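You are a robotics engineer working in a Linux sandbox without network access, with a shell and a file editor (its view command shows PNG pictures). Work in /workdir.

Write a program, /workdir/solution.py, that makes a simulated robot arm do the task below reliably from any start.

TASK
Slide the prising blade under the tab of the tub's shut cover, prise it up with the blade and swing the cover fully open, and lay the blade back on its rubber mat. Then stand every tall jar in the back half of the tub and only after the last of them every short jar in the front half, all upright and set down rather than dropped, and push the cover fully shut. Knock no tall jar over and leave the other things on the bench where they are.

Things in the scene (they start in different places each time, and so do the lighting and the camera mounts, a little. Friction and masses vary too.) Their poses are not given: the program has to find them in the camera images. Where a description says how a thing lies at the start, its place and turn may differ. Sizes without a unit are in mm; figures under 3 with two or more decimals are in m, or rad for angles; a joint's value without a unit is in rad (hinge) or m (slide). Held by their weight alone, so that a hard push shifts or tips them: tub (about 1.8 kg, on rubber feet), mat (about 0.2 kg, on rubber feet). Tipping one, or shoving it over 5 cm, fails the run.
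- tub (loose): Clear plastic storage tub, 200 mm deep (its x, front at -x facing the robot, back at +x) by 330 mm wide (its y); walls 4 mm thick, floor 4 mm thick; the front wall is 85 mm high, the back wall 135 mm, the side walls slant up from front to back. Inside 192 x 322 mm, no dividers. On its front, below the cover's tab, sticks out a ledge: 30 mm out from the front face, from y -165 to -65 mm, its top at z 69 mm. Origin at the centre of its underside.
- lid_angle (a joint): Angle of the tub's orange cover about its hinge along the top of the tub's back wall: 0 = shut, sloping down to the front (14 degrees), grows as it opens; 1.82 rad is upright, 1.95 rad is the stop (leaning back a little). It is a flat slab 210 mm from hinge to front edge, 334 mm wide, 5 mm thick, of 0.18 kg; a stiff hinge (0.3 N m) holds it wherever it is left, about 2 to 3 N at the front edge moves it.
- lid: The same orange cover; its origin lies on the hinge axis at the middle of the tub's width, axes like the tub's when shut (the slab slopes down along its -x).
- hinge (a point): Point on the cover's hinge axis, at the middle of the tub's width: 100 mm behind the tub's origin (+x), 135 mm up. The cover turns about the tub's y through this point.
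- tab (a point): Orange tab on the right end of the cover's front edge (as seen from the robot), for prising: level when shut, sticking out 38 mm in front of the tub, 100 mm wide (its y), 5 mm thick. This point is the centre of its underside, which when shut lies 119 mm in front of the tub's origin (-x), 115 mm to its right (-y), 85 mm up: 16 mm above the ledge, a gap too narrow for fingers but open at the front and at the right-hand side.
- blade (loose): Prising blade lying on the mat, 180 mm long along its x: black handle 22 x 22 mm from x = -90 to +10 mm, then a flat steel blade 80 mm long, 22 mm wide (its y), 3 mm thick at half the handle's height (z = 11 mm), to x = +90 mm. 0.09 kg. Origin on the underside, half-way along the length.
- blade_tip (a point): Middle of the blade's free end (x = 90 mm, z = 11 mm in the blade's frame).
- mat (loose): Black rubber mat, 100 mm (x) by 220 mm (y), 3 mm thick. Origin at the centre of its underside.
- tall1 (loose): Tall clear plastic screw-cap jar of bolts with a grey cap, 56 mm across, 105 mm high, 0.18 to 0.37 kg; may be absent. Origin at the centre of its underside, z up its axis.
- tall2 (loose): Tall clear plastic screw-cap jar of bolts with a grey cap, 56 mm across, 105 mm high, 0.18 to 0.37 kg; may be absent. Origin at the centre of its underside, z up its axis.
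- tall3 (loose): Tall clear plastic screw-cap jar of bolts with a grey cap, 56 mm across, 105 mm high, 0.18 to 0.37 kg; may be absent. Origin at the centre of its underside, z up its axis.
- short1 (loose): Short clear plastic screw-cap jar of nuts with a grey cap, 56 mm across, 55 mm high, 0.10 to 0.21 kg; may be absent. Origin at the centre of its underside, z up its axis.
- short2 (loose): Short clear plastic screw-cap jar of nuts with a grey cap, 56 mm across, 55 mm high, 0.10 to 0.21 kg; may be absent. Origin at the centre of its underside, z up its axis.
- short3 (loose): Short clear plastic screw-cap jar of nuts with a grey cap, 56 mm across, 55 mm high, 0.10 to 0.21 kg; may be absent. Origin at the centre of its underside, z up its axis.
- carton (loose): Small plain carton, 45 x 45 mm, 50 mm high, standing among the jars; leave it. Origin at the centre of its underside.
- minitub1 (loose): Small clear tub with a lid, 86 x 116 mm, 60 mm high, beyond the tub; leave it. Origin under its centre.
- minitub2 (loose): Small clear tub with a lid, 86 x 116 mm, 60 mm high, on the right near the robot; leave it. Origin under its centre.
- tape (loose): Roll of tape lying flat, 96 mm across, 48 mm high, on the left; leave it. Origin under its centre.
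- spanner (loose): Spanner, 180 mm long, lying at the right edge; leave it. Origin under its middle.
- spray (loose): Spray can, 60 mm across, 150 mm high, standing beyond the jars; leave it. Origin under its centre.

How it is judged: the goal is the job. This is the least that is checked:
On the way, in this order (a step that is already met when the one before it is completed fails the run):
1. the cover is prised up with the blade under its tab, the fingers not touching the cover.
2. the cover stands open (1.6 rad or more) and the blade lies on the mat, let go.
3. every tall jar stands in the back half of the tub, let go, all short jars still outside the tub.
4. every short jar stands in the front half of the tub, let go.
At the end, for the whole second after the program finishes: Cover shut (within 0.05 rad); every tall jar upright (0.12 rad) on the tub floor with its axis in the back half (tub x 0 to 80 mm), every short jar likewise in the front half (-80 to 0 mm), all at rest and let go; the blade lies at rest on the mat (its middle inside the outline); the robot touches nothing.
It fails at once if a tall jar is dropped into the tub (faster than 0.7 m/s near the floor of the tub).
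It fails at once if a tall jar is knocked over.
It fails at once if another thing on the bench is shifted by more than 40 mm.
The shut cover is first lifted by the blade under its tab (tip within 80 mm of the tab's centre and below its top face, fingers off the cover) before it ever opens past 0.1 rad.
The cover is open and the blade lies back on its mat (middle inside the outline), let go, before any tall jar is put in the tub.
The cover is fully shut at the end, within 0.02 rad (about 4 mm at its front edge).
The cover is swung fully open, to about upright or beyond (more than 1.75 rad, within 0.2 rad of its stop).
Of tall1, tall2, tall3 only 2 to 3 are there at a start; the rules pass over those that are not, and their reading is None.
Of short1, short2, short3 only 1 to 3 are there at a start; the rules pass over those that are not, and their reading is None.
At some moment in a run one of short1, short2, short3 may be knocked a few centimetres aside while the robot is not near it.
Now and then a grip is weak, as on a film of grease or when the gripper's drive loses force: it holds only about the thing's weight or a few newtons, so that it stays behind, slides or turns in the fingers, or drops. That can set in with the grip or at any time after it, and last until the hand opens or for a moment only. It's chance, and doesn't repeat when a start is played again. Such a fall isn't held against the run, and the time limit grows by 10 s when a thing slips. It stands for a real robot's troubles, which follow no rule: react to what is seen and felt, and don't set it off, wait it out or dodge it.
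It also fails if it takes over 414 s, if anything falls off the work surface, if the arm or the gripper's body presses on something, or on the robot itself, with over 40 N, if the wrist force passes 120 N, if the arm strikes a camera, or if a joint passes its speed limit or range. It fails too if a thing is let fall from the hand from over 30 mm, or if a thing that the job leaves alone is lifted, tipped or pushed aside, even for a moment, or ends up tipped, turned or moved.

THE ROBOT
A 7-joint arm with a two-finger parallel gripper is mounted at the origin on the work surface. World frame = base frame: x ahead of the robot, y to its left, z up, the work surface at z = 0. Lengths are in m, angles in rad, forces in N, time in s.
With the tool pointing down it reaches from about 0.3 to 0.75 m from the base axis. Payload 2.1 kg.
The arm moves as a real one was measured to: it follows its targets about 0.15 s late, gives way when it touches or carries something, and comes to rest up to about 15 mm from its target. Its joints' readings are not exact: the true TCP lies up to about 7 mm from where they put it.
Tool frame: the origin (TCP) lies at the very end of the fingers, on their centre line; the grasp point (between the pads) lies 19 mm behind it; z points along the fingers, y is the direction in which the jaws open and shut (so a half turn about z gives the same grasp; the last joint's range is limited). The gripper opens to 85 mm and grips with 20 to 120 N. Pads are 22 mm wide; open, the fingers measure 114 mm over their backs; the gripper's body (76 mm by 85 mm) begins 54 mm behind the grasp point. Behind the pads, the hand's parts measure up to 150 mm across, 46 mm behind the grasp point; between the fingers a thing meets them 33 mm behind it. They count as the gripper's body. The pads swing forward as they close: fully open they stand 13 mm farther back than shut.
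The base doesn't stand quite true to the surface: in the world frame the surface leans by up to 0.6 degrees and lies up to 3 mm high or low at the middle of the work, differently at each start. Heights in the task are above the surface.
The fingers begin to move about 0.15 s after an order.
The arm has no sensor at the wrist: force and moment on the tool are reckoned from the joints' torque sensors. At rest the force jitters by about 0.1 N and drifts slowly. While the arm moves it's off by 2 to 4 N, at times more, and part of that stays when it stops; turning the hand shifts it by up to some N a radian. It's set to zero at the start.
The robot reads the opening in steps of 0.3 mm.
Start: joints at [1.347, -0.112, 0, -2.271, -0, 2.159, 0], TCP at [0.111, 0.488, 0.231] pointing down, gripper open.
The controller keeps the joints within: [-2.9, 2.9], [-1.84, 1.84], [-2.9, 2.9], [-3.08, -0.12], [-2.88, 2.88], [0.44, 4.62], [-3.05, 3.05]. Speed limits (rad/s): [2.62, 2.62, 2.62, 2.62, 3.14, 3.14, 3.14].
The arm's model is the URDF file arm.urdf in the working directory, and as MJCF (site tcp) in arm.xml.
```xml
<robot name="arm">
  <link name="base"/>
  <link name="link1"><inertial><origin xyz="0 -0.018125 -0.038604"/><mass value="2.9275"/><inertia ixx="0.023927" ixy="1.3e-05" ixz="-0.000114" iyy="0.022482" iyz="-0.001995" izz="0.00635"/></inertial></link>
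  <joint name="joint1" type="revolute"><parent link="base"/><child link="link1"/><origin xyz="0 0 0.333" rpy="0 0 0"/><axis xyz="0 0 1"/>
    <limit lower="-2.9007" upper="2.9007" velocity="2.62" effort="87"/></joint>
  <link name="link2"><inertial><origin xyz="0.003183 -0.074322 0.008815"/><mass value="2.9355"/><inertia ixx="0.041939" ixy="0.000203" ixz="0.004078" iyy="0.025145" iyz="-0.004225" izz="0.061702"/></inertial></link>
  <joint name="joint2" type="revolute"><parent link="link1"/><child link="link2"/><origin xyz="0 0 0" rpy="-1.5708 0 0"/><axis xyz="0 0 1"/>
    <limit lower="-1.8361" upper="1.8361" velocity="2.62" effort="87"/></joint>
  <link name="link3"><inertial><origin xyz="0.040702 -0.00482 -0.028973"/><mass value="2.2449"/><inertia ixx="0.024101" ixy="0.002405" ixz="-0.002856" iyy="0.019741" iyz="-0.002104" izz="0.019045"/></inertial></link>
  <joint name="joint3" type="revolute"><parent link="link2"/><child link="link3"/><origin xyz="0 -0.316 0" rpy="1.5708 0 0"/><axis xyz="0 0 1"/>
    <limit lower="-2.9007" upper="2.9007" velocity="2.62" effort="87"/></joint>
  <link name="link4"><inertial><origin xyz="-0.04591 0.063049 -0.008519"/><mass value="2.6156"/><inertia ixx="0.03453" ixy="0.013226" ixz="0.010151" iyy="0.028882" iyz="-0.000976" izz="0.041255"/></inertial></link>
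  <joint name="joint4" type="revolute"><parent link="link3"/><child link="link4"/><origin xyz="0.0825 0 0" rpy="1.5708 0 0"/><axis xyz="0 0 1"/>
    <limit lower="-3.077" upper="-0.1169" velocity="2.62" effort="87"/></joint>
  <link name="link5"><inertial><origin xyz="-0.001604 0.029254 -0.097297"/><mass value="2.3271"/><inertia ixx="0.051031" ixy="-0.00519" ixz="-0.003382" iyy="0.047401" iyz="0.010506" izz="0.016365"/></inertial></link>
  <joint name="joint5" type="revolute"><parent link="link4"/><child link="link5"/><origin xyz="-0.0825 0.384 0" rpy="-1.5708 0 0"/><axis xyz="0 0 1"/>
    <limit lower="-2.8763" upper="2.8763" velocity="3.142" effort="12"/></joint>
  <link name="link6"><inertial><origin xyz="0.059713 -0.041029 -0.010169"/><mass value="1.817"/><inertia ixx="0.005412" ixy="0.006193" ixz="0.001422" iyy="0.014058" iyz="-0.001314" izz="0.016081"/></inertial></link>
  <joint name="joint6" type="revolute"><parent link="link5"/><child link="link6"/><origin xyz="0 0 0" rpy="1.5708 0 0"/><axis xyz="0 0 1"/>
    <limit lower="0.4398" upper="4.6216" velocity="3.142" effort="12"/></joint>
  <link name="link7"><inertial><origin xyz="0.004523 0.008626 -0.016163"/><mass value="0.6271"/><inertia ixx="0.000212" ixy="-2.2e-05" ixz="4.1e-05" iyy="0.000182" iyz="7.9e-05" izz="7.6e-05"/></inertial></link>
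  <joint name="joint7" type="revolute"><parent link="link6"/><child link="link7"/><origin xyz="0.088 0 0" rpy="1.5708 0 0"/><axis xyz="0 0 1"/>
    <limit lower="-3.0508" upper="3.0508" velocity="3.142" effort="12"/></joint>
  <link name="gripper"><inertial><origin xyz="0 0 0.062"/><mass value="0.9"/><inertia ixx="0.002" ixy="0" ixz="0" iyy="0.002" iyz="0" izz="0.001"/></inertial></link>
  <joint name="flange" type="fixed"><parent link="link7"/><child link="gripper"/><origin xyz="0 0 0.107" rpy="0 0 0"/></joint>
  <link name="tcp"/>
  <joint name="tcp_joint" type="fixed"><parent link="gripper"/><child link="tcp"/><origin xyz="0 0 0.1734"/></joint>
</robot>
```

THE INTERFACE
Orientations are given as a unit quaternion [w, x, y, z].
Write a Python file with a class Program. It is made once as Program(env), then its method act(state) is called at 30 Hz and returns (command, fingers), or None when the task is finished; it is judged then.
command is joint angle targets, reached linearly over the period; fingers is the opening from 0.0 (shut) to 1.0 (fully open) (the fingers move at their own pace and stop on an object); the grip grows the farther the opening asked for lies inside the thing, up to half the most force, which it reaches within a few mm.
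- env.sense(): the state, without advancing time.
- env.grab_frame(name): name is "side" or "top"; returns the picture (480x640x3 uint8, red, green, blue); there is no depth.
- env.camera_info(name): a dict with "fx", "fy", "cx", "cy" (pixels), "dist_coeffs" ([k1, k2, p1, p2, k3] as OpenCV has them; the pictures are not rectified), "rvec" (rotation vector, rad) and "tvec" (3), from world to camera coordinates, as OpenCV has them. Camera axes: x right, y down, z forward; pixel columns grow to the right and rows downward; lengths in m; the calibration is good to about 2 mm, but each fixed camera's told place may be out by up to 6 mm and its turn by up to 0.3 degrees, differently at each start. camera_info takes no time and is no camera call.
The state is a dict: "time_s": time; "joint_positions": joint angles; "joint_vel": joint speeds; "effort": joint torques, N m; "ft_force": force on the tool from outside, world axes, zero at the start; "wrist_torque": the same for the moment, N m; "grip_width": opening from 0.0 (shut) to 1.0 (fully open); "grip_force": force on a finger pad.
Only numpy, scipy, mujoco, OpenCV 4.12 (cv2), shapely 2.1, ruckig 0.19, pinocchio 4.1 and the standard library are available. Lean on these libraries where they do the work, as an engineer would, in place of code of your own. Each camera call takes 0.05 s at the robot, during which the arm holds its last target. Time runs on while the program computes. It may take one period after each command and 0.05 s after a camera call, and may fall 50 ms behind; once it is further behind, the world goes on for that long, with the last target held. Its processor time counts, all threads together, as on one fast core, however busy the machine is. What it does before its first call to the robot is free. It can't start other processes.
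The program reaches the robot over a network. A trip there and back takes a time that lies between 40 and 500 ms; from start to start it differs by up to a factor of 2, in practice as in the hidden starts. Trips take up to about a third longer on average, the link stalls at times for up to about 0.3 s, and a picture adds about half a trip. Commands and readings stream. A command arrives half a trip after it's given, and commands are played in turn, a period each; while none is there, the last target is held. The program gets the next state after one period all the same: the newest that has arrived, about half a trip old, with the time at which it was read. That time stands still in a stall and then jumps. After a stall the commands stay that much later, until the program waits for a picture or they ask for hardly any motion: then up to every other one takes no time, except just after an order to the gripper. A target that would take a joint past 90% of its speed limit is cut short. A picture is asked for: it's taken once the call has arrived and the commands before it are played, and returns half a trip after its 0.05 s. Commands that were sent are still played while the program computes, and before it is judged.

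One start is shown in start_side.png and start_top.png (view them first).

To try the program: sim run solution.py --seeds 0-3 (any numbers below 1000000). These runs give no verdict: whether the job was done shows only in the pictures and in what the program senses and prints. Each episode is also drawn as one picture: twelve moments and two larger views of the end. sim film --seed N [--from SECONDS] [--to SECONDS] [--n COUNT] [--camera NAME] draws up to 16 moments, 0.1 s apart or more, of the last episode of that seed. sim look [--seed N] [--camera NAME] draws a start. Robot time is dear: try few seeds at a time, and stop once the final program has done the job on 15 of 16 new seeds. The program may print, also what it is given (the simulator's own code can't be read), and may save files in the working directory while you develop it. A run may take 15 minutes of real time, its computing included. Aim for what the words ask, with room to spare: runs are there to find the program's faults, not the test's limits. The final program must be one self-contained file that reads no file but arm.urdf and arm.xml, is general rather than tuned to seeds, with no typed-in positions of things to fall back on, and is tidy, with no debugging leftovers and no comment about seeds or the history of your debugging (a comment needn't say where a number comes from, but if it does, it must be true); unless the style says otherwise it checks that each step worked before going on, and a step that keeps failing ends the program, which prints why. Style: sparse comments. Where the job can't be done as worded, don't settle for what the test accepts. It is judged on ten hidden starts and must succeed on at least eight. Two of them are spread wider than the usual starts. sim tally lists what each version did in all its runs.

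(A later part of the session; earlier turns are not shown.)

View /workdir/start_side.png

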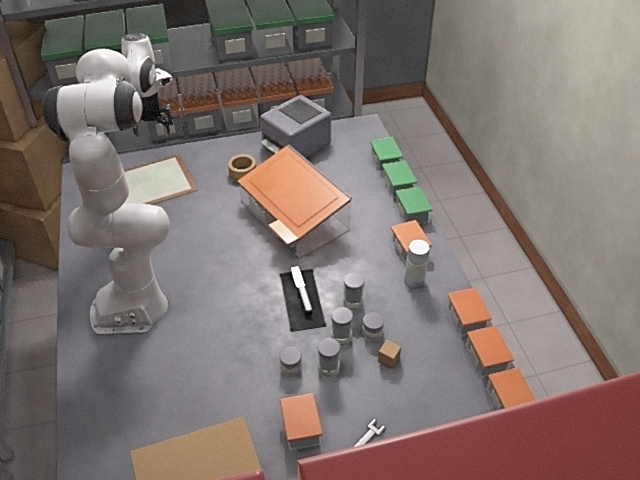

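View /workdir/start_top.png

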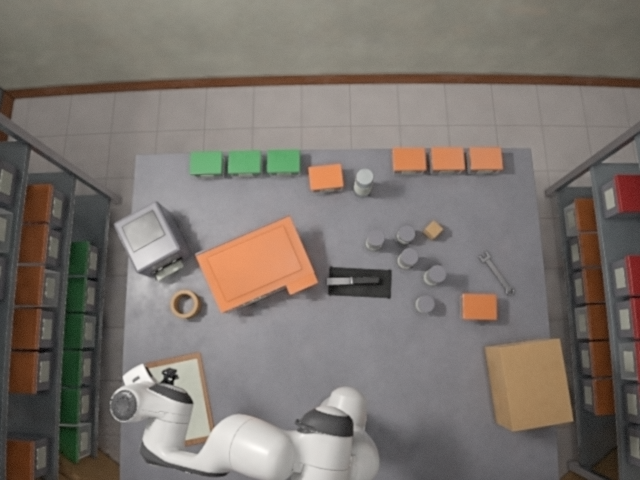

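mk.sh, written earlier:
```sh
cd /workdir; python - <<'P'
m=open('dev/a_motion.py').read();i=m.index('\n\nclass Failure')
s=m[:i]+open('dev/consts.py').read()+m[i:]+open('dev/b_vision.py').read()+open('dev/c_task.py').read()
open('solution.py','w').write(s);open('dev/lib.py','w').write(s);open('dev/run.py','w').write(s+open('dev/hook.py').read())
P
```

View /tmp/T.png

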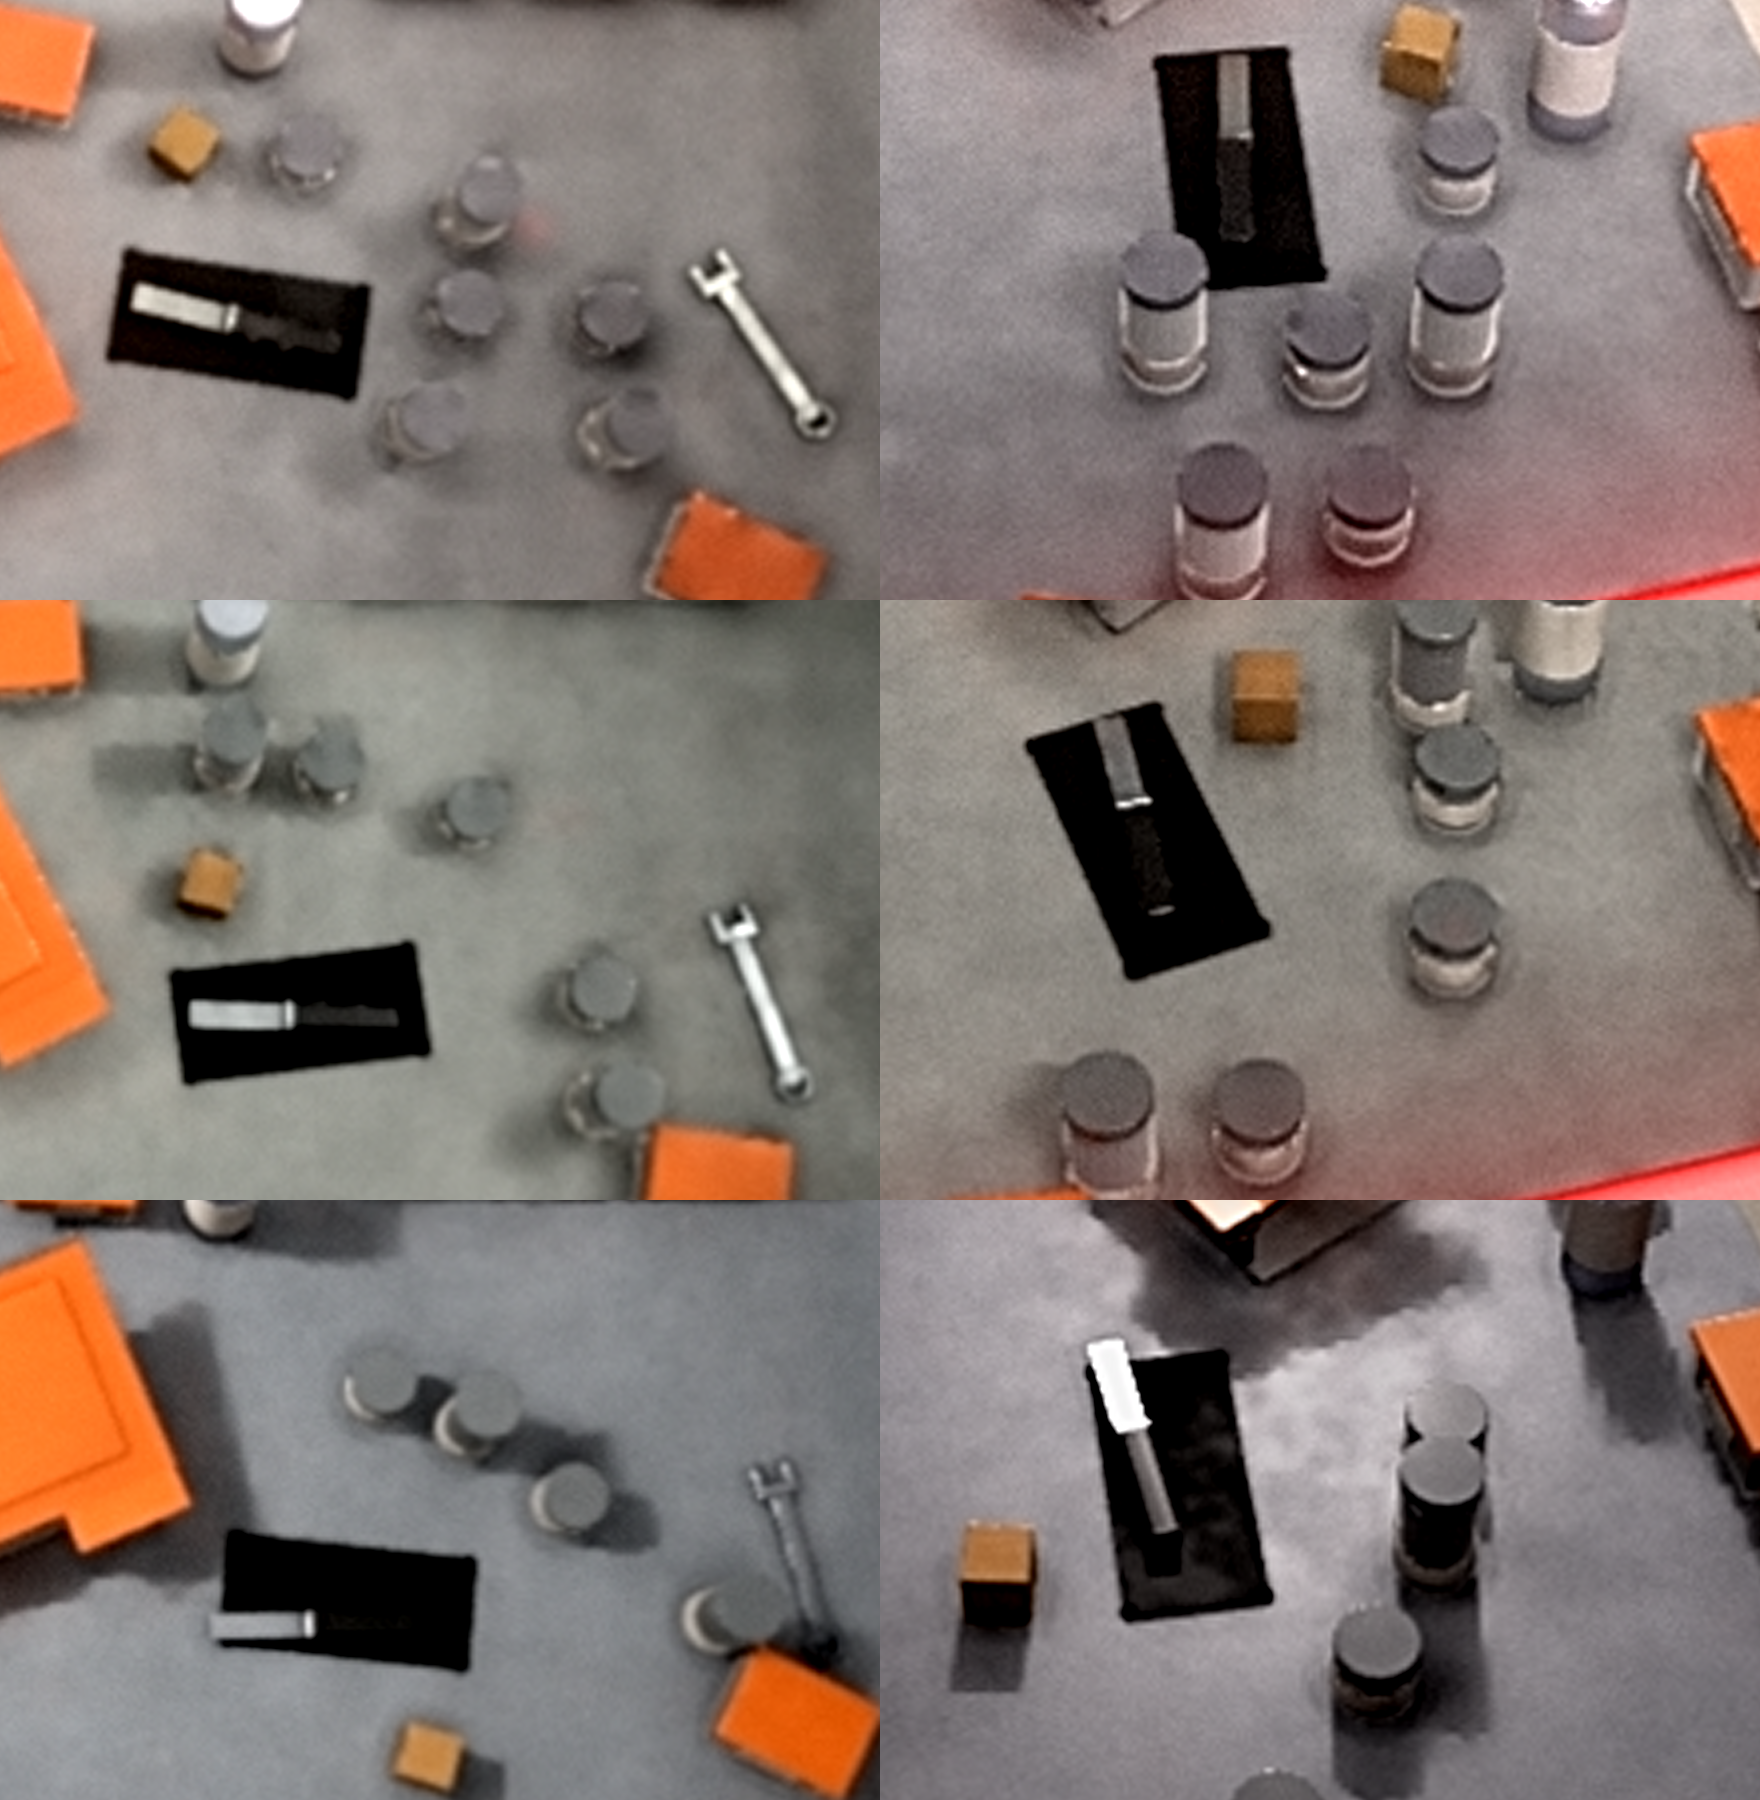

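```bash
cd /workdir && python - <<'P'
t=open('dev/b_vision.py').read()
def rep(a,b,n=1):
    global t
    assert t.count(a)>=1,a
    t=t.replace(a,b)
rep("(ring(view.colour, 0.026) < 0.3)","(ring(view.colour, 0.026) < COLOURED)")
rep("view.camera.project(world(curve))) < 0.25, axis=1)","view.camera.project(world(curve))) < COLOURED, axis=1)")
rep("-1, disc) > 0.25","-1, disc) > COLOURED")
i=t.index("    for height, weights in JAR_WEIGHTS.items():");j=t.index("    for jar in guesses:\n        jar.score +=")
t=t[:i]+'''    for height, weights in JAR_WEIGHTS.items():
        known = [hint.base + height * UP for hint in hints if hint.height == height]
        caps, cues = weigh_caps(top, side, np.vstack([top.camera.slide(rays, floor + height), *known]), height)
        guesses += [Jar(cap - height * UP, height, score) for cap, score in zip(caps, cues @ np.ravel(weights))]
'''+t[j:]
rep('''@dataclass
class Jar:''','''def weigh_caps(top, side, caps, height):
    """Those of these caps, and of any seen from the side, that may be a jar's, centred; and both pictures' cues."""
    extra = cap_candidates(side, caps[0, 2], 0.45)
    caps, extra = (points[np.hypot(*points.T[:2]) < 0.85] for points in (caps, extra))
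    above, plain = centre_caps(top, np.r_[caps, extra], [(0.006, 0.002), (0.001, 0.0005)])
    beside, sharp = centre_caps(side, np.r_[above[:len(caps)], extra], [(0.004, 0.002)])
    coloured = [np.median(sample(top.colour, top.camera.project(arc(above, r))), axis=1) > 0.22 for r in (0.01, 0.04)]
    keep = ((plain > 0.1) | (sharp > 0.45)) & ~np.any(coloured, axis=0)
    share = sharp.clip(0) ** 2 / (sharp.clip(0) ** 2 + 30 * plain.clip(0.02) ** 2)
    caps = above + share[:, None] * (beside - above)
    return caps[keep], np.c_[jar_cues(top, above[keep], height), jar_cues(side, beside[keep], height)]


@dataclass
class Jar:''')
open('dev/b_vision.py','w').write(t)
t=open('dev/consts.py').read()
rep("SPRAY_HEIGHT = 0.15\n","SPRAY_HEIGHT = 0.15\nCOLOURED = 0.36\n")
open('dev/consts.py','w').write(t)
P
sh dev/mk.sh
cat > dev/n1.py <<'P'
from off import *
from multiprocessing import Pool
import re
from j8 import parse
TR=pickle.load(open('data/truth2.pkl','rb'))[:48];S2=pickle.load(open('data/scenes2.pkl','rb'))
def wash(v,k,seed):
    w=View.__new__(View);w.camera=v.camera;b=cv2.GaussianBlur(v.rgb,(0,0),7);m=(v.colour<.2)[...,None]
    n=cv2.GaussianBlur(np.random.default_rng(seed).normal(0,2.2,v.grey.shape).astype(np.float32),(0,0),.9)[...,None]
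    g=v.grey[...,None];gb=cv2.GaussianBlur(np.clip(v.grey,np.median(v.grey[140:330,180:440])*.7,None),(0,0),7)[...,None]
    w.rgb=np.where(m&(np.abs(g/gb-1)<.55),v.rgb*(gb+k*(g-gb))/(g+1e-3)+n,v.rgb).clip(0).astype(np.float32);return w
def feats(top,side,fl,tr):
    rays=cap_candidates(top,fl+.08,.27);return [weigh_caps(top,side,top.camera.slide(rays,fl+h),h) for h in(SHORT,TALL)]
def start(s):
    top,side=views(s)[:2]
    if s<48:tr=TR[s]
    else:
        tr=[(j.base+j.height*UP,int(j.height>.1)) for j in S2[s-48][3] if (j.score>-.3 and not(s in(53,78) and j.base[1]<-.55)) or (s==78 and j.height>.1)]
        if s==62:
            tr=[]
            for k,h in enumerate((SHORT,TALL)):
                c,l=centre_caps(side,cap_candidates(side,h,.45),[(.004,.002)]);c=c[(l>.4)&(np.hypot(*c.T[:2])<.75)];v=jar_cues(side,c,h)@JAR_WEIGHTS[h][1]
                print(c,v);tr+=[(p,k) for p in c[np.argsort(-v)[:3]]]
    return [('s%d'%s,feats(top,side,0,tr),tr),('s%dw'%s,feats(wash(top,.5,s),side,0,tr),tr)]
def run(a):
    s,looks=a;D=pickle.load(open(f'data/run{s}.pkl','rb'));out=[]
    for i,(t,js) in enumerate(looks):
        if s==58 or s in(54,55,56) or (s==59 and i>0) or (s==57 and i!=1 and i!=2) or (s<57 and (i%2!=s%2 or i==len(looks)-1)):continue
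        V=[]
        for n in('top','side'):
            c=Camera(D['info'][n],17 if n=='top' else 8);c.centre,c.rotation=D['cams'][n];V.append(View(c,min([x for x in D['shots'] if x[0]==n],key=lambda x:abs(x[1]-t))[4]))
        top,side=V;fl=D['floor'];js=[j for j in js if j[3]>=1]+([('T','in',np.array([.053,.078]),5)] if s==2 and i==2 else [])+([('S','',np.array([.579,-.358]),5)] if s==59 else [])
        tr=[(centre_caps(top,np.r_[placed([*p,0],D['tub'])[:2] if b else p,fl+(.105 if a=='T' else .055)][None],[(.003,.001)])[0][0],int(a=='T')) for a,b,p,v in js]
        out.append(('r%d_%d'%(s,t),feats(top,side,fl,tr),tr))
    return out
if __name__=='__main__':
    P=Pool(4);o=P.map(start,range(88))+P.map(run,parse(['/tmp/o_2-9','/tmp/o_c50','/tmp/o_56-57','/tmp/o_58-59']).items())
    pickle.dump(o,open('data/n1.pkl','wb'))
P
cat > dev/n2.py <<'P'
from off import *
from scipy.optimize import minimize
G=pickle.load(open('data/n1.pkl','rb'));NT=13
def data(groups,k):
    X=[];Y=[];Wt=[]
    for name,F,tr in (x for g in groups for x in g):
        B,f=F[k];y=np.zeros(len(B));use=np.ones(len(B),bool)
        for p,c in tr:
            if c==k:
                d=np.linalg.norm((B-p)[:,:2],axis=1);use&=d>.012
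                if d.min()<.006:
                    i=np.argmax(np.where(d<max(.004,d.min()+1e-6),f[:,0]+f[:,NT],-9));y[i]=1;use[i]=True
        a=.5 if name[-1]=='w' else 1;a*=4 if name[:3] in('s62','s78','r59') and name[-1]!='w' else 1
        def add(x,y,w):X.append(x);Y.append(y);Wt.append(w*a*np.where(y>0,3,1.))
        add(f[use],y[use],1)
        if name[-1]!='w' and name!='s62':
            g=f[use].copy();g[:,NT:]=0;far=(B[use,1]<-.22)&(g[:,0]>.1);add(g[far],y[use][far],.5)
            g=f[use].copy();g[:,NT+6:]=0;add(g[far],y[use][far],.5)
    return np.vstack(X),np.concatenate(Y),np.concatenate(Wt)
def train(X,Y,wt,lam=.03):
    sg=2*Y-1
    def f(w):
        m=sg*(X@w);return (wt*np.logaddexp(0,-m)).sum()+lam*w[1:]@w[1:],-X.T@(wt*sg/(1+np.exp(np.clip(m,-50,50))))+2*lam*np.r_[0,w[1:]]
    return minimize(f,np.zeros(X.shape[1]),jac=True,method='L-BFGS-B',options={'maxiter':3000}).x
def detect(F,W):
    c=sorted([(v,k,p) for k in(0,1) for v,p in zip(F[k][1]@W[k],F[k][0])],key=lambda x:-x[0]);out=[]
    for v,k,p in c:
        if v>-6 and np.hypot(*p[:2])<.785 and all(np.linalg.norm((p-q)[:2])>.054 for _,_,q,_ in out):
            out.append((v,k,p,v-max([-20]+[w for w,j,q in c if j!=k and np.linalg.norm((p-q)[:2])<.04])))
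    return out
def report(groups,W):
  for name,F,tr in (x for g in groups for x in g):
    o=detect(F,W);w=name[-1]=='w'
    for v,k,p,m in o:
        t=[c for q,c in tr if np.linalg.norm((p-q)[:2])<(.008 if c==k else .03)]
        if not t:print(name,'extra',k,p,round(v,1),round(m,1)) if v>-1 and not w else 0
        elif t[0]!=k or v<(-1 if w else 2):print(name,'weak' if t[0]==k else 'WRONG',k,p,round(v,1),round(m,1))
    for q,c in tr:
        if not any(np.linalg.norm((p-q)[:2])<.03 for _,_,p,_ in o):print(name,'MISS',c,q)
if __name__=='__main__':
  for fold in range(4):report(G[fold::4],[train(*data([g for i,g in enumerate(G) if i%4!=fold],k)) for k in(0,1)])
  W=np.array([train(*data(G,k)) for k in(0,1)]);np.save('data/W.npy',W);print(W.reshape(2,2,-1));report(G,W)
P
export OMP_NUM_THREADS=1; python dev/n1.py && python dev/n2.py
```

```text
[[ 0.54 -0.44  0.06]
 [ 0.45 -0.41  0.06]
 [ 0.65 -0.29  0.06]
 [ 0.46 -0.24  0.06]
 [ 0.69 -0.18  0.06]] [2.72 4.23 5.94 5.14 5.19]
[[ 0.44 -0.45  0.1 ]
 [ 0.63 -0.33  0.1 ]
 [ 0.45 -0.28  0.1 ]
 [ 0.67 -0.22  0.1 ]] [-12.26  -8.86  -7.35  -1.35]
s12 extra 1 [ 0.49 -0.61  0.1 ] 2.6 -1.1
s16 MISS 1 [ 0.45 -0.4   0.1 ]
s16w MISS 1 [ 0.45 -0.4   0.1 ]
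s48 weak 0 [ 0.35 -0.37  0.05] 1.0 5.7
s48w weak 0 [ 0.35 -0.37  0.05] -1.0 4.1
r6_137 extra 0 [0.69 0.14 0.06] 2.5 22.5
r6_191 extra 0 [0.69 0.14 0.06] 2.2 22.2
r6_191 extra 0 [0.66 0.23 0.06] -1.0 19.0
s17w MISS 1 [ 0.51 -0.31  0.1 ]
s41 weak 1 [ 0.5  -0.48  0.1 ] 1.9 2.9
s41w weak 1 [ 0.5  -0.48  0.1 ] -2.1 0.1
s53 weak 0 [ 0.35 -0.4   0.06] 1.3 10.4
s77w WRONG 0 [ 0.41 -0.38  0.05] -0.3 1.5
r3_291 weak 0 [0.44 0.24 0.05] 1.5 6.7
r3_291 extra 0 [0.3  0.32 0.05] -0.2 9.6
r51_111 extra 1 [ 0.34 -0.49  0.1 ] -0.6 11.1
r51_111 weak 1 [ 0.49 -0.51  0.1 ] -0.6 3.2
r57_99 extra 1 [ 0.43 -0.56  0.1 ] 1.4 14.0
r57_99 weak 0 [ 0.38 -0.36  0.05] 0.2 6.4
r57_149 extra 1 [ 0.43 -0.56  0.1 ] 2.7 14.7
r57_149 weak 0 [ 0.38 -0.36  0.05] 1.8 8.4
s62 extra 0 [ 0.54 -0.44  0.05] 2.0 17.1
s62 extra 0 [ 0.55 -0.32  0.05] 0.2 10.8
s62 weak 0 [ 0.68 -0.18  0.05] -3.9 8.2
s62 weak 1 [ 0.64 -0.32  0.1 ] -4.4 6.5
s62 MISS 0 [ 0.65 -0.29  0.06]
s62 MISS 0 [ 0.46 -0.24  0.06]
s62 MISS 1 [ 0.67 -0.22  0.1 ]
s62 MISS 1 [ 0.45 -0.28  0.1 ]
s62w weak 0 [ 0.68 -0.18  0.05] -3.9 8.5
s62w MISS 0 [ 0.65 -0.29  0.06]
s62w MISS 0 [ 0.46 -0.24  0.06]
s62w MISS 1 [ 0.67 -0.22  0.1 ]
s62w MISS 1 [ 0.45 -0.28  0.1 ]
s62w MISS 1 [ 0.63 -0.33  0.1 ]
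s66 weak 0 [ 0.65 -0.24  0.05] -0.2 13.2
s66w weak 0 [ 0.65 -0.24  0.05] -4.9 9.2
s70 extra 1 [ 0.72 -0.22  0.1 ] -0.5 17.1
s78 weak 1 [ 0.69 -0.11  0.1 ] 0.7 15.2
s78 extra 0 [ 0.43 -0.6   0.05] 0.2 11.9
s82w weak 0 [ 0.37 -0.46  0.05] -1.6 3.6
s35w weak 0 [ 0.43 -0.47  0.05] -2.1 5.0
s39 weak 0 [ 0.52 -0.46  0.05] 0.7 11.5
r5_222 extra 0 [0.3  0.58 0.06] 0.4 6.4
r53_114 weak 0 [ 0.54 -0.36  0.06] 1.2 6.6
r53_243 weak 0 [ 0.54 -0.36  0.06] 1.1 7.4
[[[ 13.53  -5.26  -0.01  -0.51 -12.22   2.6   -1.37  -1.84   2.65  -0.02  -3.53   5.39   9.29]
  [  2.67  -2.46   4.69   4.13 -10.92   3.23  -9.6   -3.41   3.79  -0.45  -4.26   7.86   6.35]]

 [[ 11.04  -7.52  -0.61  -1.53 -17.55   2.18   0.34   4.85  -1.49   0.24  -4.58   2.57   6.41]
  [  5.79  -2.13   5.23  -1.8   -3.44   0.04  -1.04  -2.26  -2.59   5.75  -0.17   0.5    1.83]]]
s12 extra 1 [ 0.49 -0.61  0.1 ] 2.6 -0.0
s16 weak 1 [ 0.45 -0.4   0.1 ] -1.7 13.5
s16w weak 1 [ 0.45 -0.4   0.1 ] -4.9 8.9
s35w weak 0 [ 0.43 -0.47  0.05] -2.2 4.2
s39 weak 0 [ 0.52 -0.46  0.05] 0.9 9.1
s48 weak 0 [ 0.35 -0.37  0.05] 1.2 4.3
s52 extra 1 [0.42 0.61 0.1 ] -0.6 10.8
s53 weak 0 [ 0.35 -0.4   0.06] 1.7 9.2
s62 weak 1 [ 0.45 -0.28  0.1 ] 1.1 3.5
s62 weak 0 [ 0.68 -0.18  0.05] 0.6 9.3
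s62 extra 0 [ 0.55 -0.32  0.05] -0.4 9.9
s62 extra 0 [ 0.45 -0.41  0.05] -0.5 0.4
s62 MISS 0 [ 0.65 -0.29  0.06]
s62 MISS 0 [ 0.46 -0.24  0.06]
s62 MISS 1 [ 0.67 -0.22  0.1 ]
s62w MISS 1 [ 0.67 -0.22  0.1 ]
s62w MISS 1 [ 0.45 -0.28  0.1 ]
s62w MISS 1 [ 0.63 -0.33  0.1 ]
s66 weak 0 [ 0.65 -0.24  0.05] -1.1 11.3
s66w weak 0 [ 0.65 -0.24  0.05] -5.7 6.5
s70w weak 0 [ 0.4  -0.49  0.05] -1.2 4.8
r4_137 extra 0 [0.63 0.27 0.06] 0.2 20.2
r5_222 extra 0 [0.3  0.58 0.06] -0.0 6.6
r6_137 extra 0 [0.69 0.14 0.06] 1.2 21.2
r6_191 extra 0 [0.69 0.14 0.06] 0.9 20.9
r51_111 weak 1 [ 0.49 -0.51  0.1 ] 1.5 5.4
r51_111 extra 1 [ 0.34 -0.49  0.1 ] 0.3 12.7
r57_99 weak 0 [ 0.38 -0.36  0.05] 1.6 6.3
r57_99 extra 1 [ 0.43 -0.56  0.1 ] 0.2 13.4
r57_149 extra 1 [ 0.43 -0.56  0.1 ] 1.6 14.2
```

```bash
cd /workdir && cat > dev/cues.py <<'P'
from off import *
import lib
NAMES=[]
def cues(view,caps,height):
    toward = (view.camera.centre - caps) * [1, 1, 0]
    toward /= np.linalg.norm(toward, axis=1, keepdims=True)
    axes = np.stack([toward, np.cross(UP, toward), np.broadcast_to(UP, toward.shape)], axis=1)
    def world(curve):return (caps - height * UP)[:, None] + curve @ axes
    def near(z, half=1.1):return arc(z * UP, JAR_RADIUS, -half, half, 9)
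    def along(*curves):return view.alignment(np.stack([world(curve) for curve in curves], axis=1)).mean(axis=(1, 2))
    def tone(curve):return sample(view.log[..., 1], view.camera.project(world(curve))).mean(axis=1)
    def busy(curve):return np.tanh(25*sample(view.edges[2], view.camera.project(world(curve)))).mean(axis=1)
    def visible(curve):return np.mean(sample(view.colour, view.camera.project(world(curve))) < COLOURED, axis=1)
    def sides(y,a,b):return along(*(np.linspace([0, s*y, a], [0, s*y, b], 5) for s in (-1, 1)))
    cap, neck, label = tone(arc(height * UP, 0.012)), tone(near(0.5 * height + 0.016, 0.5)), tone(near(0.024, 0.7))
    rimt=tone(near(height-.008,.7));foot=tone(near(0.003, 0.7));ar=tone(arc(height * UP, 0.08))
    U=dict(u1=np.ones(len(caps)),near=along(near(height)),flank=along(*(arc(height * UP, r, 0.8, 2.35, 9) for r in (JAR_RADIUS, -JAR_RADIUS))),
      far=along(arc(height*UP,-JAR_RADIUS,-.8,.8,9)),skirt=along(near(height-.012)),skirt2=along(near(height-.02)),
      capabs=np.abs(cap-ar),capbright=np.maximum(cap-ar,0),capneck=np.tanh(6*(cap-neck)),caprim=np.tanh(6*(cap-rimt)),busycap=busy(arc(height*UP,.012)),busyrim=busy(near(height-.004)),busyout=busy(arc(height*UP,-.04,-1.8,1.8)),
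      beyond=along(arc(height*UP,-.038,-1.5,1.5,9)),above=sides(.027,height+.03,height+.06),capcol=sample(view.colour,view.camera.project(world(arc(height*UP,.012)))).mean(axis=1))
    L=dict(l1=np.ones(len(caps)),feet=along(near(0.01), near(-0.003)),under=along(near(-0.03)),n34=along(near(.034)),n24=along(near(.024)),n14=along(near(.014)),n3=along(near(.003)),m15=along(near(-.015)),n60=along(near(.055),near(.07)),
      s25=sides(.025,.037,height-.005),s28=sides(.028,.005,height-.012),slow=sides(.026,.008,.035),sunder=sides(.026,-.045,-.015),
      lb=np.maximum(label-cap-.35,0),ln=np.tanh(6*(label-neck)),lf=np.tanh(6*(label-foot)),lc=np.tanh(6*(label-cap)),busyl=busy(np.r_[near(.034),near(.014)]),busyu=busy(np.r_[near(-.02),near(-.035)]),footdark=np.tanh(6*(foot-tone(near(-.03,.7)))))
    NAMES[:]=['like',*U,*L]
    return np.c_[cap_likeness(view, caps), np.array(list(U.values())).T * visible(arc(height * UP, 0.02))[:, None], np.array(list(L.values())).T * visible(near(0.02))[:, None]]
lib.jar_cues=cues
P
python - <<'P'
t=open('/workdir/dev/n1.py').read()
t=t.replace("import re\n","import re,cues\n").replace("v=jar_cues(side,c,h)@JAR_WEIGHTS[h][1]\n                print(c,v);tr+=[(p,k) for p in c[np.argsort(-v)[:3]]]","tr+=[(p,k) for p in c if k and p[1]<-.25 or not k and p[0]>.5 and abs(p[0]-.65)>.02]\n            tr.append((centre_caps(top,np.array([[.548,-.316,.055]]),[(.003,.001)])[0][0],0));print(tr)")
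t=t.replace("    pickle.dump(o,","    cues.cues(views(0)[0],np.array([[.5,0,.1]]),.1);pickle.dump(cues.NAMES,open('data/names.pkl','wb'))\n    pickle.dump(o,")
open('/workdir/dev/n1.py','w').write(t)
P
cat > dev/n3.py <<'P'
import n2
from n2 import *
from multiprocessing import Pool
N=pickle.load(open('data/names.pkl','rb'));n=len(N);n2.NT=n
src=open('dev/n2.py').read();exec(src[src.index('def data'):src.index('def train')].replace('NT+6','n+N.index("l1")').replace('NT','n'))
FD=[[(data([g for i,g in enumerate(G) if i%3!=f],k),data(G[f::3],k)) for k in(0,1)] for f in range(3)]
def newton(X,Y,wt,lam=.05):
    w=np.zeros(X.shape[1])
    for _ in range(14):
        p=1/(1+np.exp(-np.clip(X@w,-40,40)));a=wt*p*(1-p);u=a>1e-6;w-=np.linalg.solve((X[u].T*a[u])@X[u]+2*lam*np.eye(len(w)),X.T@(wt*(p-Y))+2*lam*w)
    return w
def cv(sel):
    c=[N.index(x) for x in sel];c=c+[i+n for i in c];L=0
    for f in FD:
        for (X,Y,w),(x,y,v) in f:L+=(v*np.logaddexp(0,-(2*y-1)*(x[:,c]@newton(X[:,c],Y,w)))).sum()
    return L
if __name__=='__main__':
    P=Pool(4);print(FD[0][0][0][0].shape,cv(['like','u1','near','flank','capabs','capneck','l1','feet','under','s25','lb','ln','lf']),cv(N))
    sel=['like','u1','l1']
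    for _ in range(15):
        r=[x for x in N if x not in sel];L=P.map(cv,[sel+[x] for x in r]);sel.append(r[np.argmin(L)]);print(sel[-1],round(min(L),1),flush=True)
    print(sel)
P
export OMP_NUM_THREADS=1; python dev/n1.py && time python dev/n3.py
```

```text
[(array([ 0.54, -0.44,  0.06]), 0), (array([ 0.69, -0.18,  0.06]), 0), (array([ 0.44, -0.45,  0.1 ]), 1), (array([ 0.63, -0.33,  0.1 ]), 1), (array([ 0.45, -0.28,  0.1 ]), 1), (array([ 0.55, -0.32,  0.06]), 0)]
(8101, 74) 646.8568023978976 348.0463141554373
busyl 1161.4
lf 967.7
capabs 799.7
caprim 689.7
lc 561.5
n14 478.5
beyond 425.6
far 398.0
sunder 366.9
capbright 348.2
near 329.9
busycap 313.7
footdark 297.5
busyrim 278.7
under 263.6
['like', 'u1', 'l1', 'busyl', 'lf', 'capabs', 'caprim', 'lc', 'n14', 'beyond', 'far', 'sunder', 'capbright', 'near', 'busycap', 'footdark', 'busyrim', 'under']

real	0m17.103s
user	0m49.437s
sys	0m7.792s
```

```bash
cd /workdir && python - <<'P'
t=open('dev/b_vision.py').read()
i=t.index("def jar_cues");j=t.index("def weigh_caps")
t=t[:i]+'''def jar_cues(view, caps, height):
    """Evidence in one picture for a jar of this height under each cap: about its cap, then its label and foot."""
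    toward = (view.camera.centre - caps) * [1, 1, 0]
    toward /= np.linalg.norm(toward, axis=1, keepdims=True)
    axes = np.stack([toward, np.cross(UP, toward), np.broadcast_to(UP, toward.shape)], axis=1)

    def world(curve):
        return (caps - height * UP)[:, None] + curve @ axes

    def read(image, curve):
        return sample(image, view.camera.project(world(curve)))

    def near(z, half=1.1):
        return arc(z * UP, JAR_RADIUS, -half, half, 9)

    def along(*curves):
        return view.alignment(np.stack([world(curve) for curve in curves], axis=1)).mean(axis=(1, 2))

    def busy(*curves):
        return np.tanh(25 * read(view.edges[2], np.vstack(curves))).mean(axis=1)

    def visible(curve):
        return np.mean(read(view.colour, curve) < COLOURED, axis=1)

    middle = arc(height * UP, 0.012)
    cap, around, skirt, label, foot, ground = (read(view.log[..., 1], curve).mean(axis=1) for curve in (
        middle, arc(height * UP, 0.08), *(near(z, 0.7) for z in (height - 0.008, 0.024, 0.003, -0.03))))
    upper = [np.ones(len(caps)), along(near(height)), along(arc(height * UP, -JAR_RADIUS, -0.8, 0.8, 9)),
             along(arc(height * UP, -0.038, -1.5, 1.5, 9)), busy(middle), busy(near(height - 0.004)),
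             np.abs(cap - around), np.maximum(cap - around, 0), np.tanh(6 * (cap - skirt))]
    lower = [np.ones(len(caps)), along(near(0.014)), along(near(-0.03)), busy(near(0.034), near(0.014)),
             along(*(np.linspace([0, y, -0.045], [0, y, -0.015], 5) for y in (-0.026, 0.026))),
             *np.tanh(6 * np.array([label - cap, label - foot, foot - ground]))]
    return np.vstack([cap_likeness(view, caps), upper * visible(arc(height * UP, 0.02)), lower * visible(near(0.02))]).T


'''+t[j:]
open('dev/b_vision.py','w').write(t)
t=open('dev/n1.py').read()
open('dev/n1c.py','w').write(t)
t=t.replace("import re,cues","import re").replace("    cues.cues(views(0)[0],np.array([[.5,0,.1]]),.1);pickle.dump(cues.NAMES,open('data/names.pkl','wb'))\n","")
open('dev/n1.py','w').write(t)
t=open('dev/n2.py').read().replace("NT=13","NT=18").replace("NT+6","NT+10").replace("lam=.03","lam=.06")
open('dev/n2.py','w').write(t)
t=open('dev/setw.py').read().replace(":13",":18").replace("13:","18:")
open('dev/setw.py','w').write(t)
P
sh dev/mk.sh; export OMP_NUM_THREADS=1; python dev/n1.py >/dev/null && python dev/n2.py; python dev/setw.py; sh dev/mk.sh
```

```text
s16 MISS 1 [ 0.45 -0.4   0.1 ]
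s16w MISS 1 [ 0.45 -0.4   0.1 ]
r7_229 extra 0 [0.48 0.39 0.06] 1.6 19.0
r51_111 extra 1 [ 0.34 -0.49  0.1 ] 1.7 17.2
r51_111 weak 1 [ 0.49 -0.51  0.1 ] 0.5 8.9
r57_99 extra 1 [ 0.43 -0.56  0.1 ] -0.7 10.5
r57_149 extra 1 [ 0.43 -0.56  0.1 ] -0.3 10.5
s62 weak 0 [ 0.54 -0.44  0.05] 1.7 17.5
s62 weak 0 [ 0.55 -0.32  0.05] 1.1 16.0
s62 weak 0 [ 0.68 -0.18  0.05] 0.2 17.4
s78 weak 1 [ 0.69 -0.11  0.1 ] 1.2 15.5
s27w weak 0 [ 0.32 -0.4   0.05] -1.2 2.4
[[[ 13.35  -5.06  -2.2   -2.33   2.68  -7.55   4.54  -8.32 -12.28   5.66  -2.79  -0.43   4.13   0.03   1.97   3.68   6.13   3.62]
  [  4.05  -3.46   3.46   2.48  -0.32  -0.99  -1.33  -4.48  -1.6    6.49  -3.78   3.37   1.54   1.04  -1.14   1.48   1.8    0.77]]

 [[  7.73  -8.38   3.36   1.86  -4.56  -5.05   1.01  -5.76  -5.64   4.33  -3.81   2.43   0.65   2.45   3.09   1.39   6.91   2.37]
  [  2.57  -3.78   4.4    6.6   -1.56  -2.86  -4.87  -1.48  -0.19   5.04  -1.2    4.73   0.1   -0.78   2.98   1.35  -0.04  -1.21]]]
s16 weak 1 [ 0.45 -0.4   0.1 ] 1.6 10.3
s16w weak 1 [ 0.45 -0.4   0.1 ] -2.5 6.1
r7_229 extra 0 [0.48 0.39 0.06] -0.1 19.4
r51_111 weak 1 [ 0.49 -0.51  0.1 ] 1.9 9.9
r51_111 extra 1 [ 0.34 -0.49  0.1 ] 0.3 16.7
r57_149 extra 1 [ 0.43 -0.56  0.1 ] -0.9 11.0
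```

```bash
cd /workdir && python dev/z2.py 16
```

View /tmp/T.png

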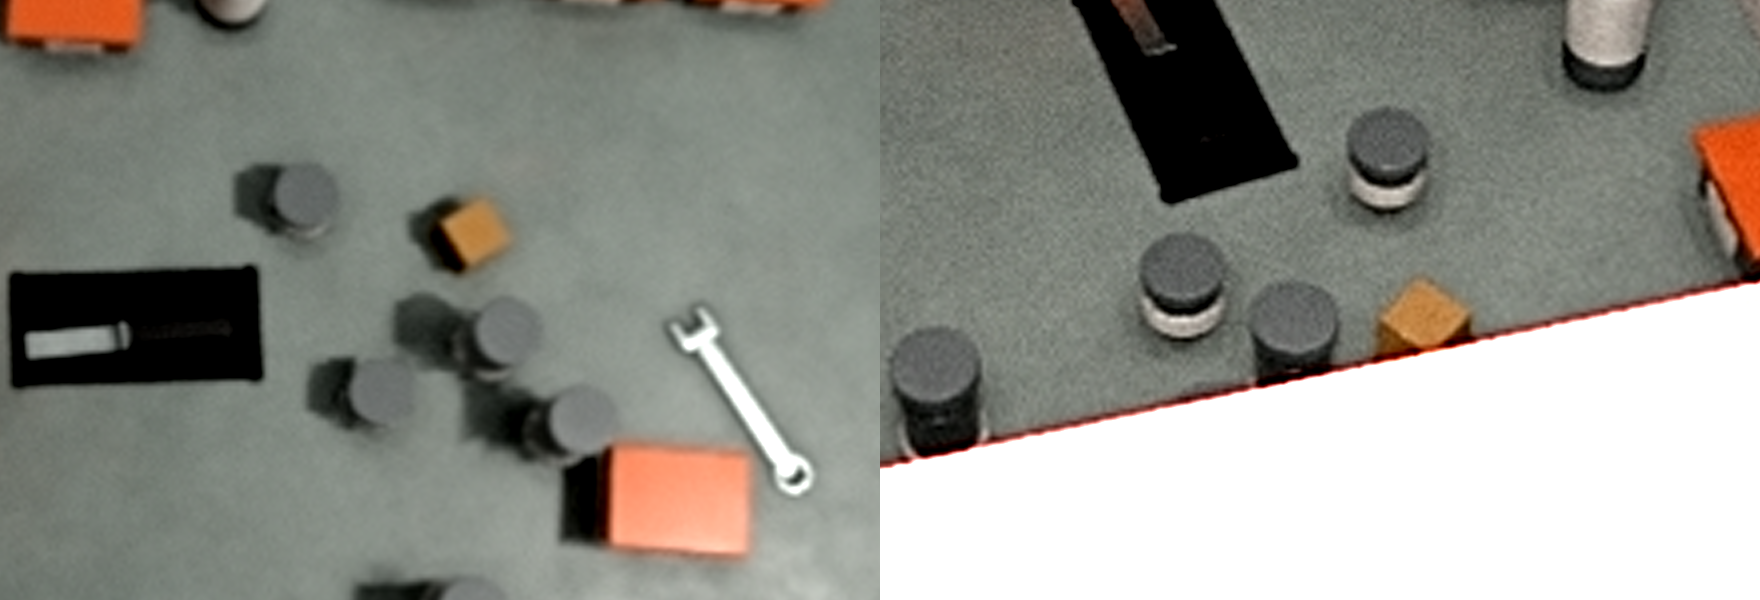

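```bash
cd /workdir && python - <<'P'
t=open('dev/b_vision.py').read()
def rep(a,b,n=1):
    global t
    assert t.count(a)>=1,a
    t=t.replace(a,b)
rep('''    @cached_property
    def edges(self):''','''    @cached_property
    def clear(self):
        """1 where a jar could show; 0 on coloured things, on wide glare and at the picture's border."""
        glare = cv2.morphologyEx(np.uint8(self.rgb.min(axis=2) > 235), cv2.MORPH_OPEN, np.ones((25, 25)))
        return np.pad(np.float32((self.colour < 0.36) & (glare == 0))[1:-1, 1:-1], 1)

    @cached_property
    def edges(self):''')
rep("(ring(view.colour, 0.026) < COLOURED)","ring(view.clear, 0.026)")
rep("np.mean(read(view.colour, curve) < COLOURED, axis=1)","read(view.clear, curve).mean(axis=1)")
rep("cv2.filter2D(view.plan(view.colour, z, cell), -1, disc) > COLOURED","cv2.filter2D(view.plan(view.clear, z, cell), -1, disc) < 0.5")
rep("; coloured things count as hiding it.",".")
open('dev/b_vision.py','w').write(t)
t=open('dev/consts.py').read()
rep("COLOURED = 0.36\n","")
open('dev/consts.py','w').write(t)
P
sh dev/mk.sh; export OMP_NUM_THREADS=1; python dev/n1.py >/dev/null && python dev/n2.py; python dev/setw.py; sh dev/mk.sh
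```

```text
s16 MISS 1 [ 0.45 -0.4   0.1 ]
s16w MISS 1 [ 0.45 -0.4   0.1 ]
r7_229 extra 0 [0.48 0.39 0.06] 1.7 19.1
r51_111 extra 1 [ 0.34 -0.49  0.1 ] 1.7 17.3
r51_111 weak 1 [ 0.49 -0.51  0.1 ] 0.5 9.2
r57_99 extra 1 [ 0.43 -0.56  0.1 ] -0.6 10.6
r57_149 extra 1 [ 0.43 -0.56  0.1 ] -0.2 10.6
s62 weak 1 [ 0.45 -0.28  0.1 ] 2.0 11.8
s62 weak 0 [ 0.54 -0.44  0.05] 1.6 17.5
s62 weak 0 [ 0.55 -0.32  0.05] 1.1 16.0
s62 weak 0 [ 0.68 -0.18  0.05] 0.2 17.3
s78 weak 0 [ 0.68 -0.2   0.05] 2.0 13.2
s78 weak 1 [ 0.69 -0.11  0.1 ] 1.1 15.4
s27w weak 0 [ 0.32 -0.4   0.05] -1.5 1.9
[[[ 13.39  -5.03  -2.15  -2.32   2.61  -7.61   4.51  -8.31 -12.34   5.68  -2.87  -0.43   4.14   0.05   1.99   3.7    6.14   3.63]
  [  3.81  -3.57   3.64   2.61  -0.39  -0.9   -1.41  -4.4   -1.6    6.5   -3.56   3.27   1.4    1.06  -1.18   1.58   1.72   0.73]]

 [[  7.75  -8.36   3.35   1.86  -4.58  -5.04   1.    -5.75  -5.65   4.37  -3.85   2.42   0.65   2.48   3.09   1.41   6.92   2.37]
  [  2.6   -3.73   4.42   6.59  -1.54  -2.92  -4.9   -1.47  -0.22   5.    -1.2    4.73   0.1   -0.78   2.99   1.36  -0.05  -1.22]]]
s16 weak 1 [ 0.45 -0.4   0.1 ] 1.6 10.2
s16w weak 1 [ 0.45 -0.4   0.1 ] -2.5 5.9
r7_229 extra 0 [0.48 0.39 0.06] -0.1 19.4
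r51_111 weak 1 [ 0.49 -0.51  0.1 ] 1.9 10.2
r51_111 extra 1 [ 0.34 -0.49  0.1 ] 0.4 16.7
r57_149 extra 1 [ 0.43 -0.56  0.1 ] -0.9 11.1
```

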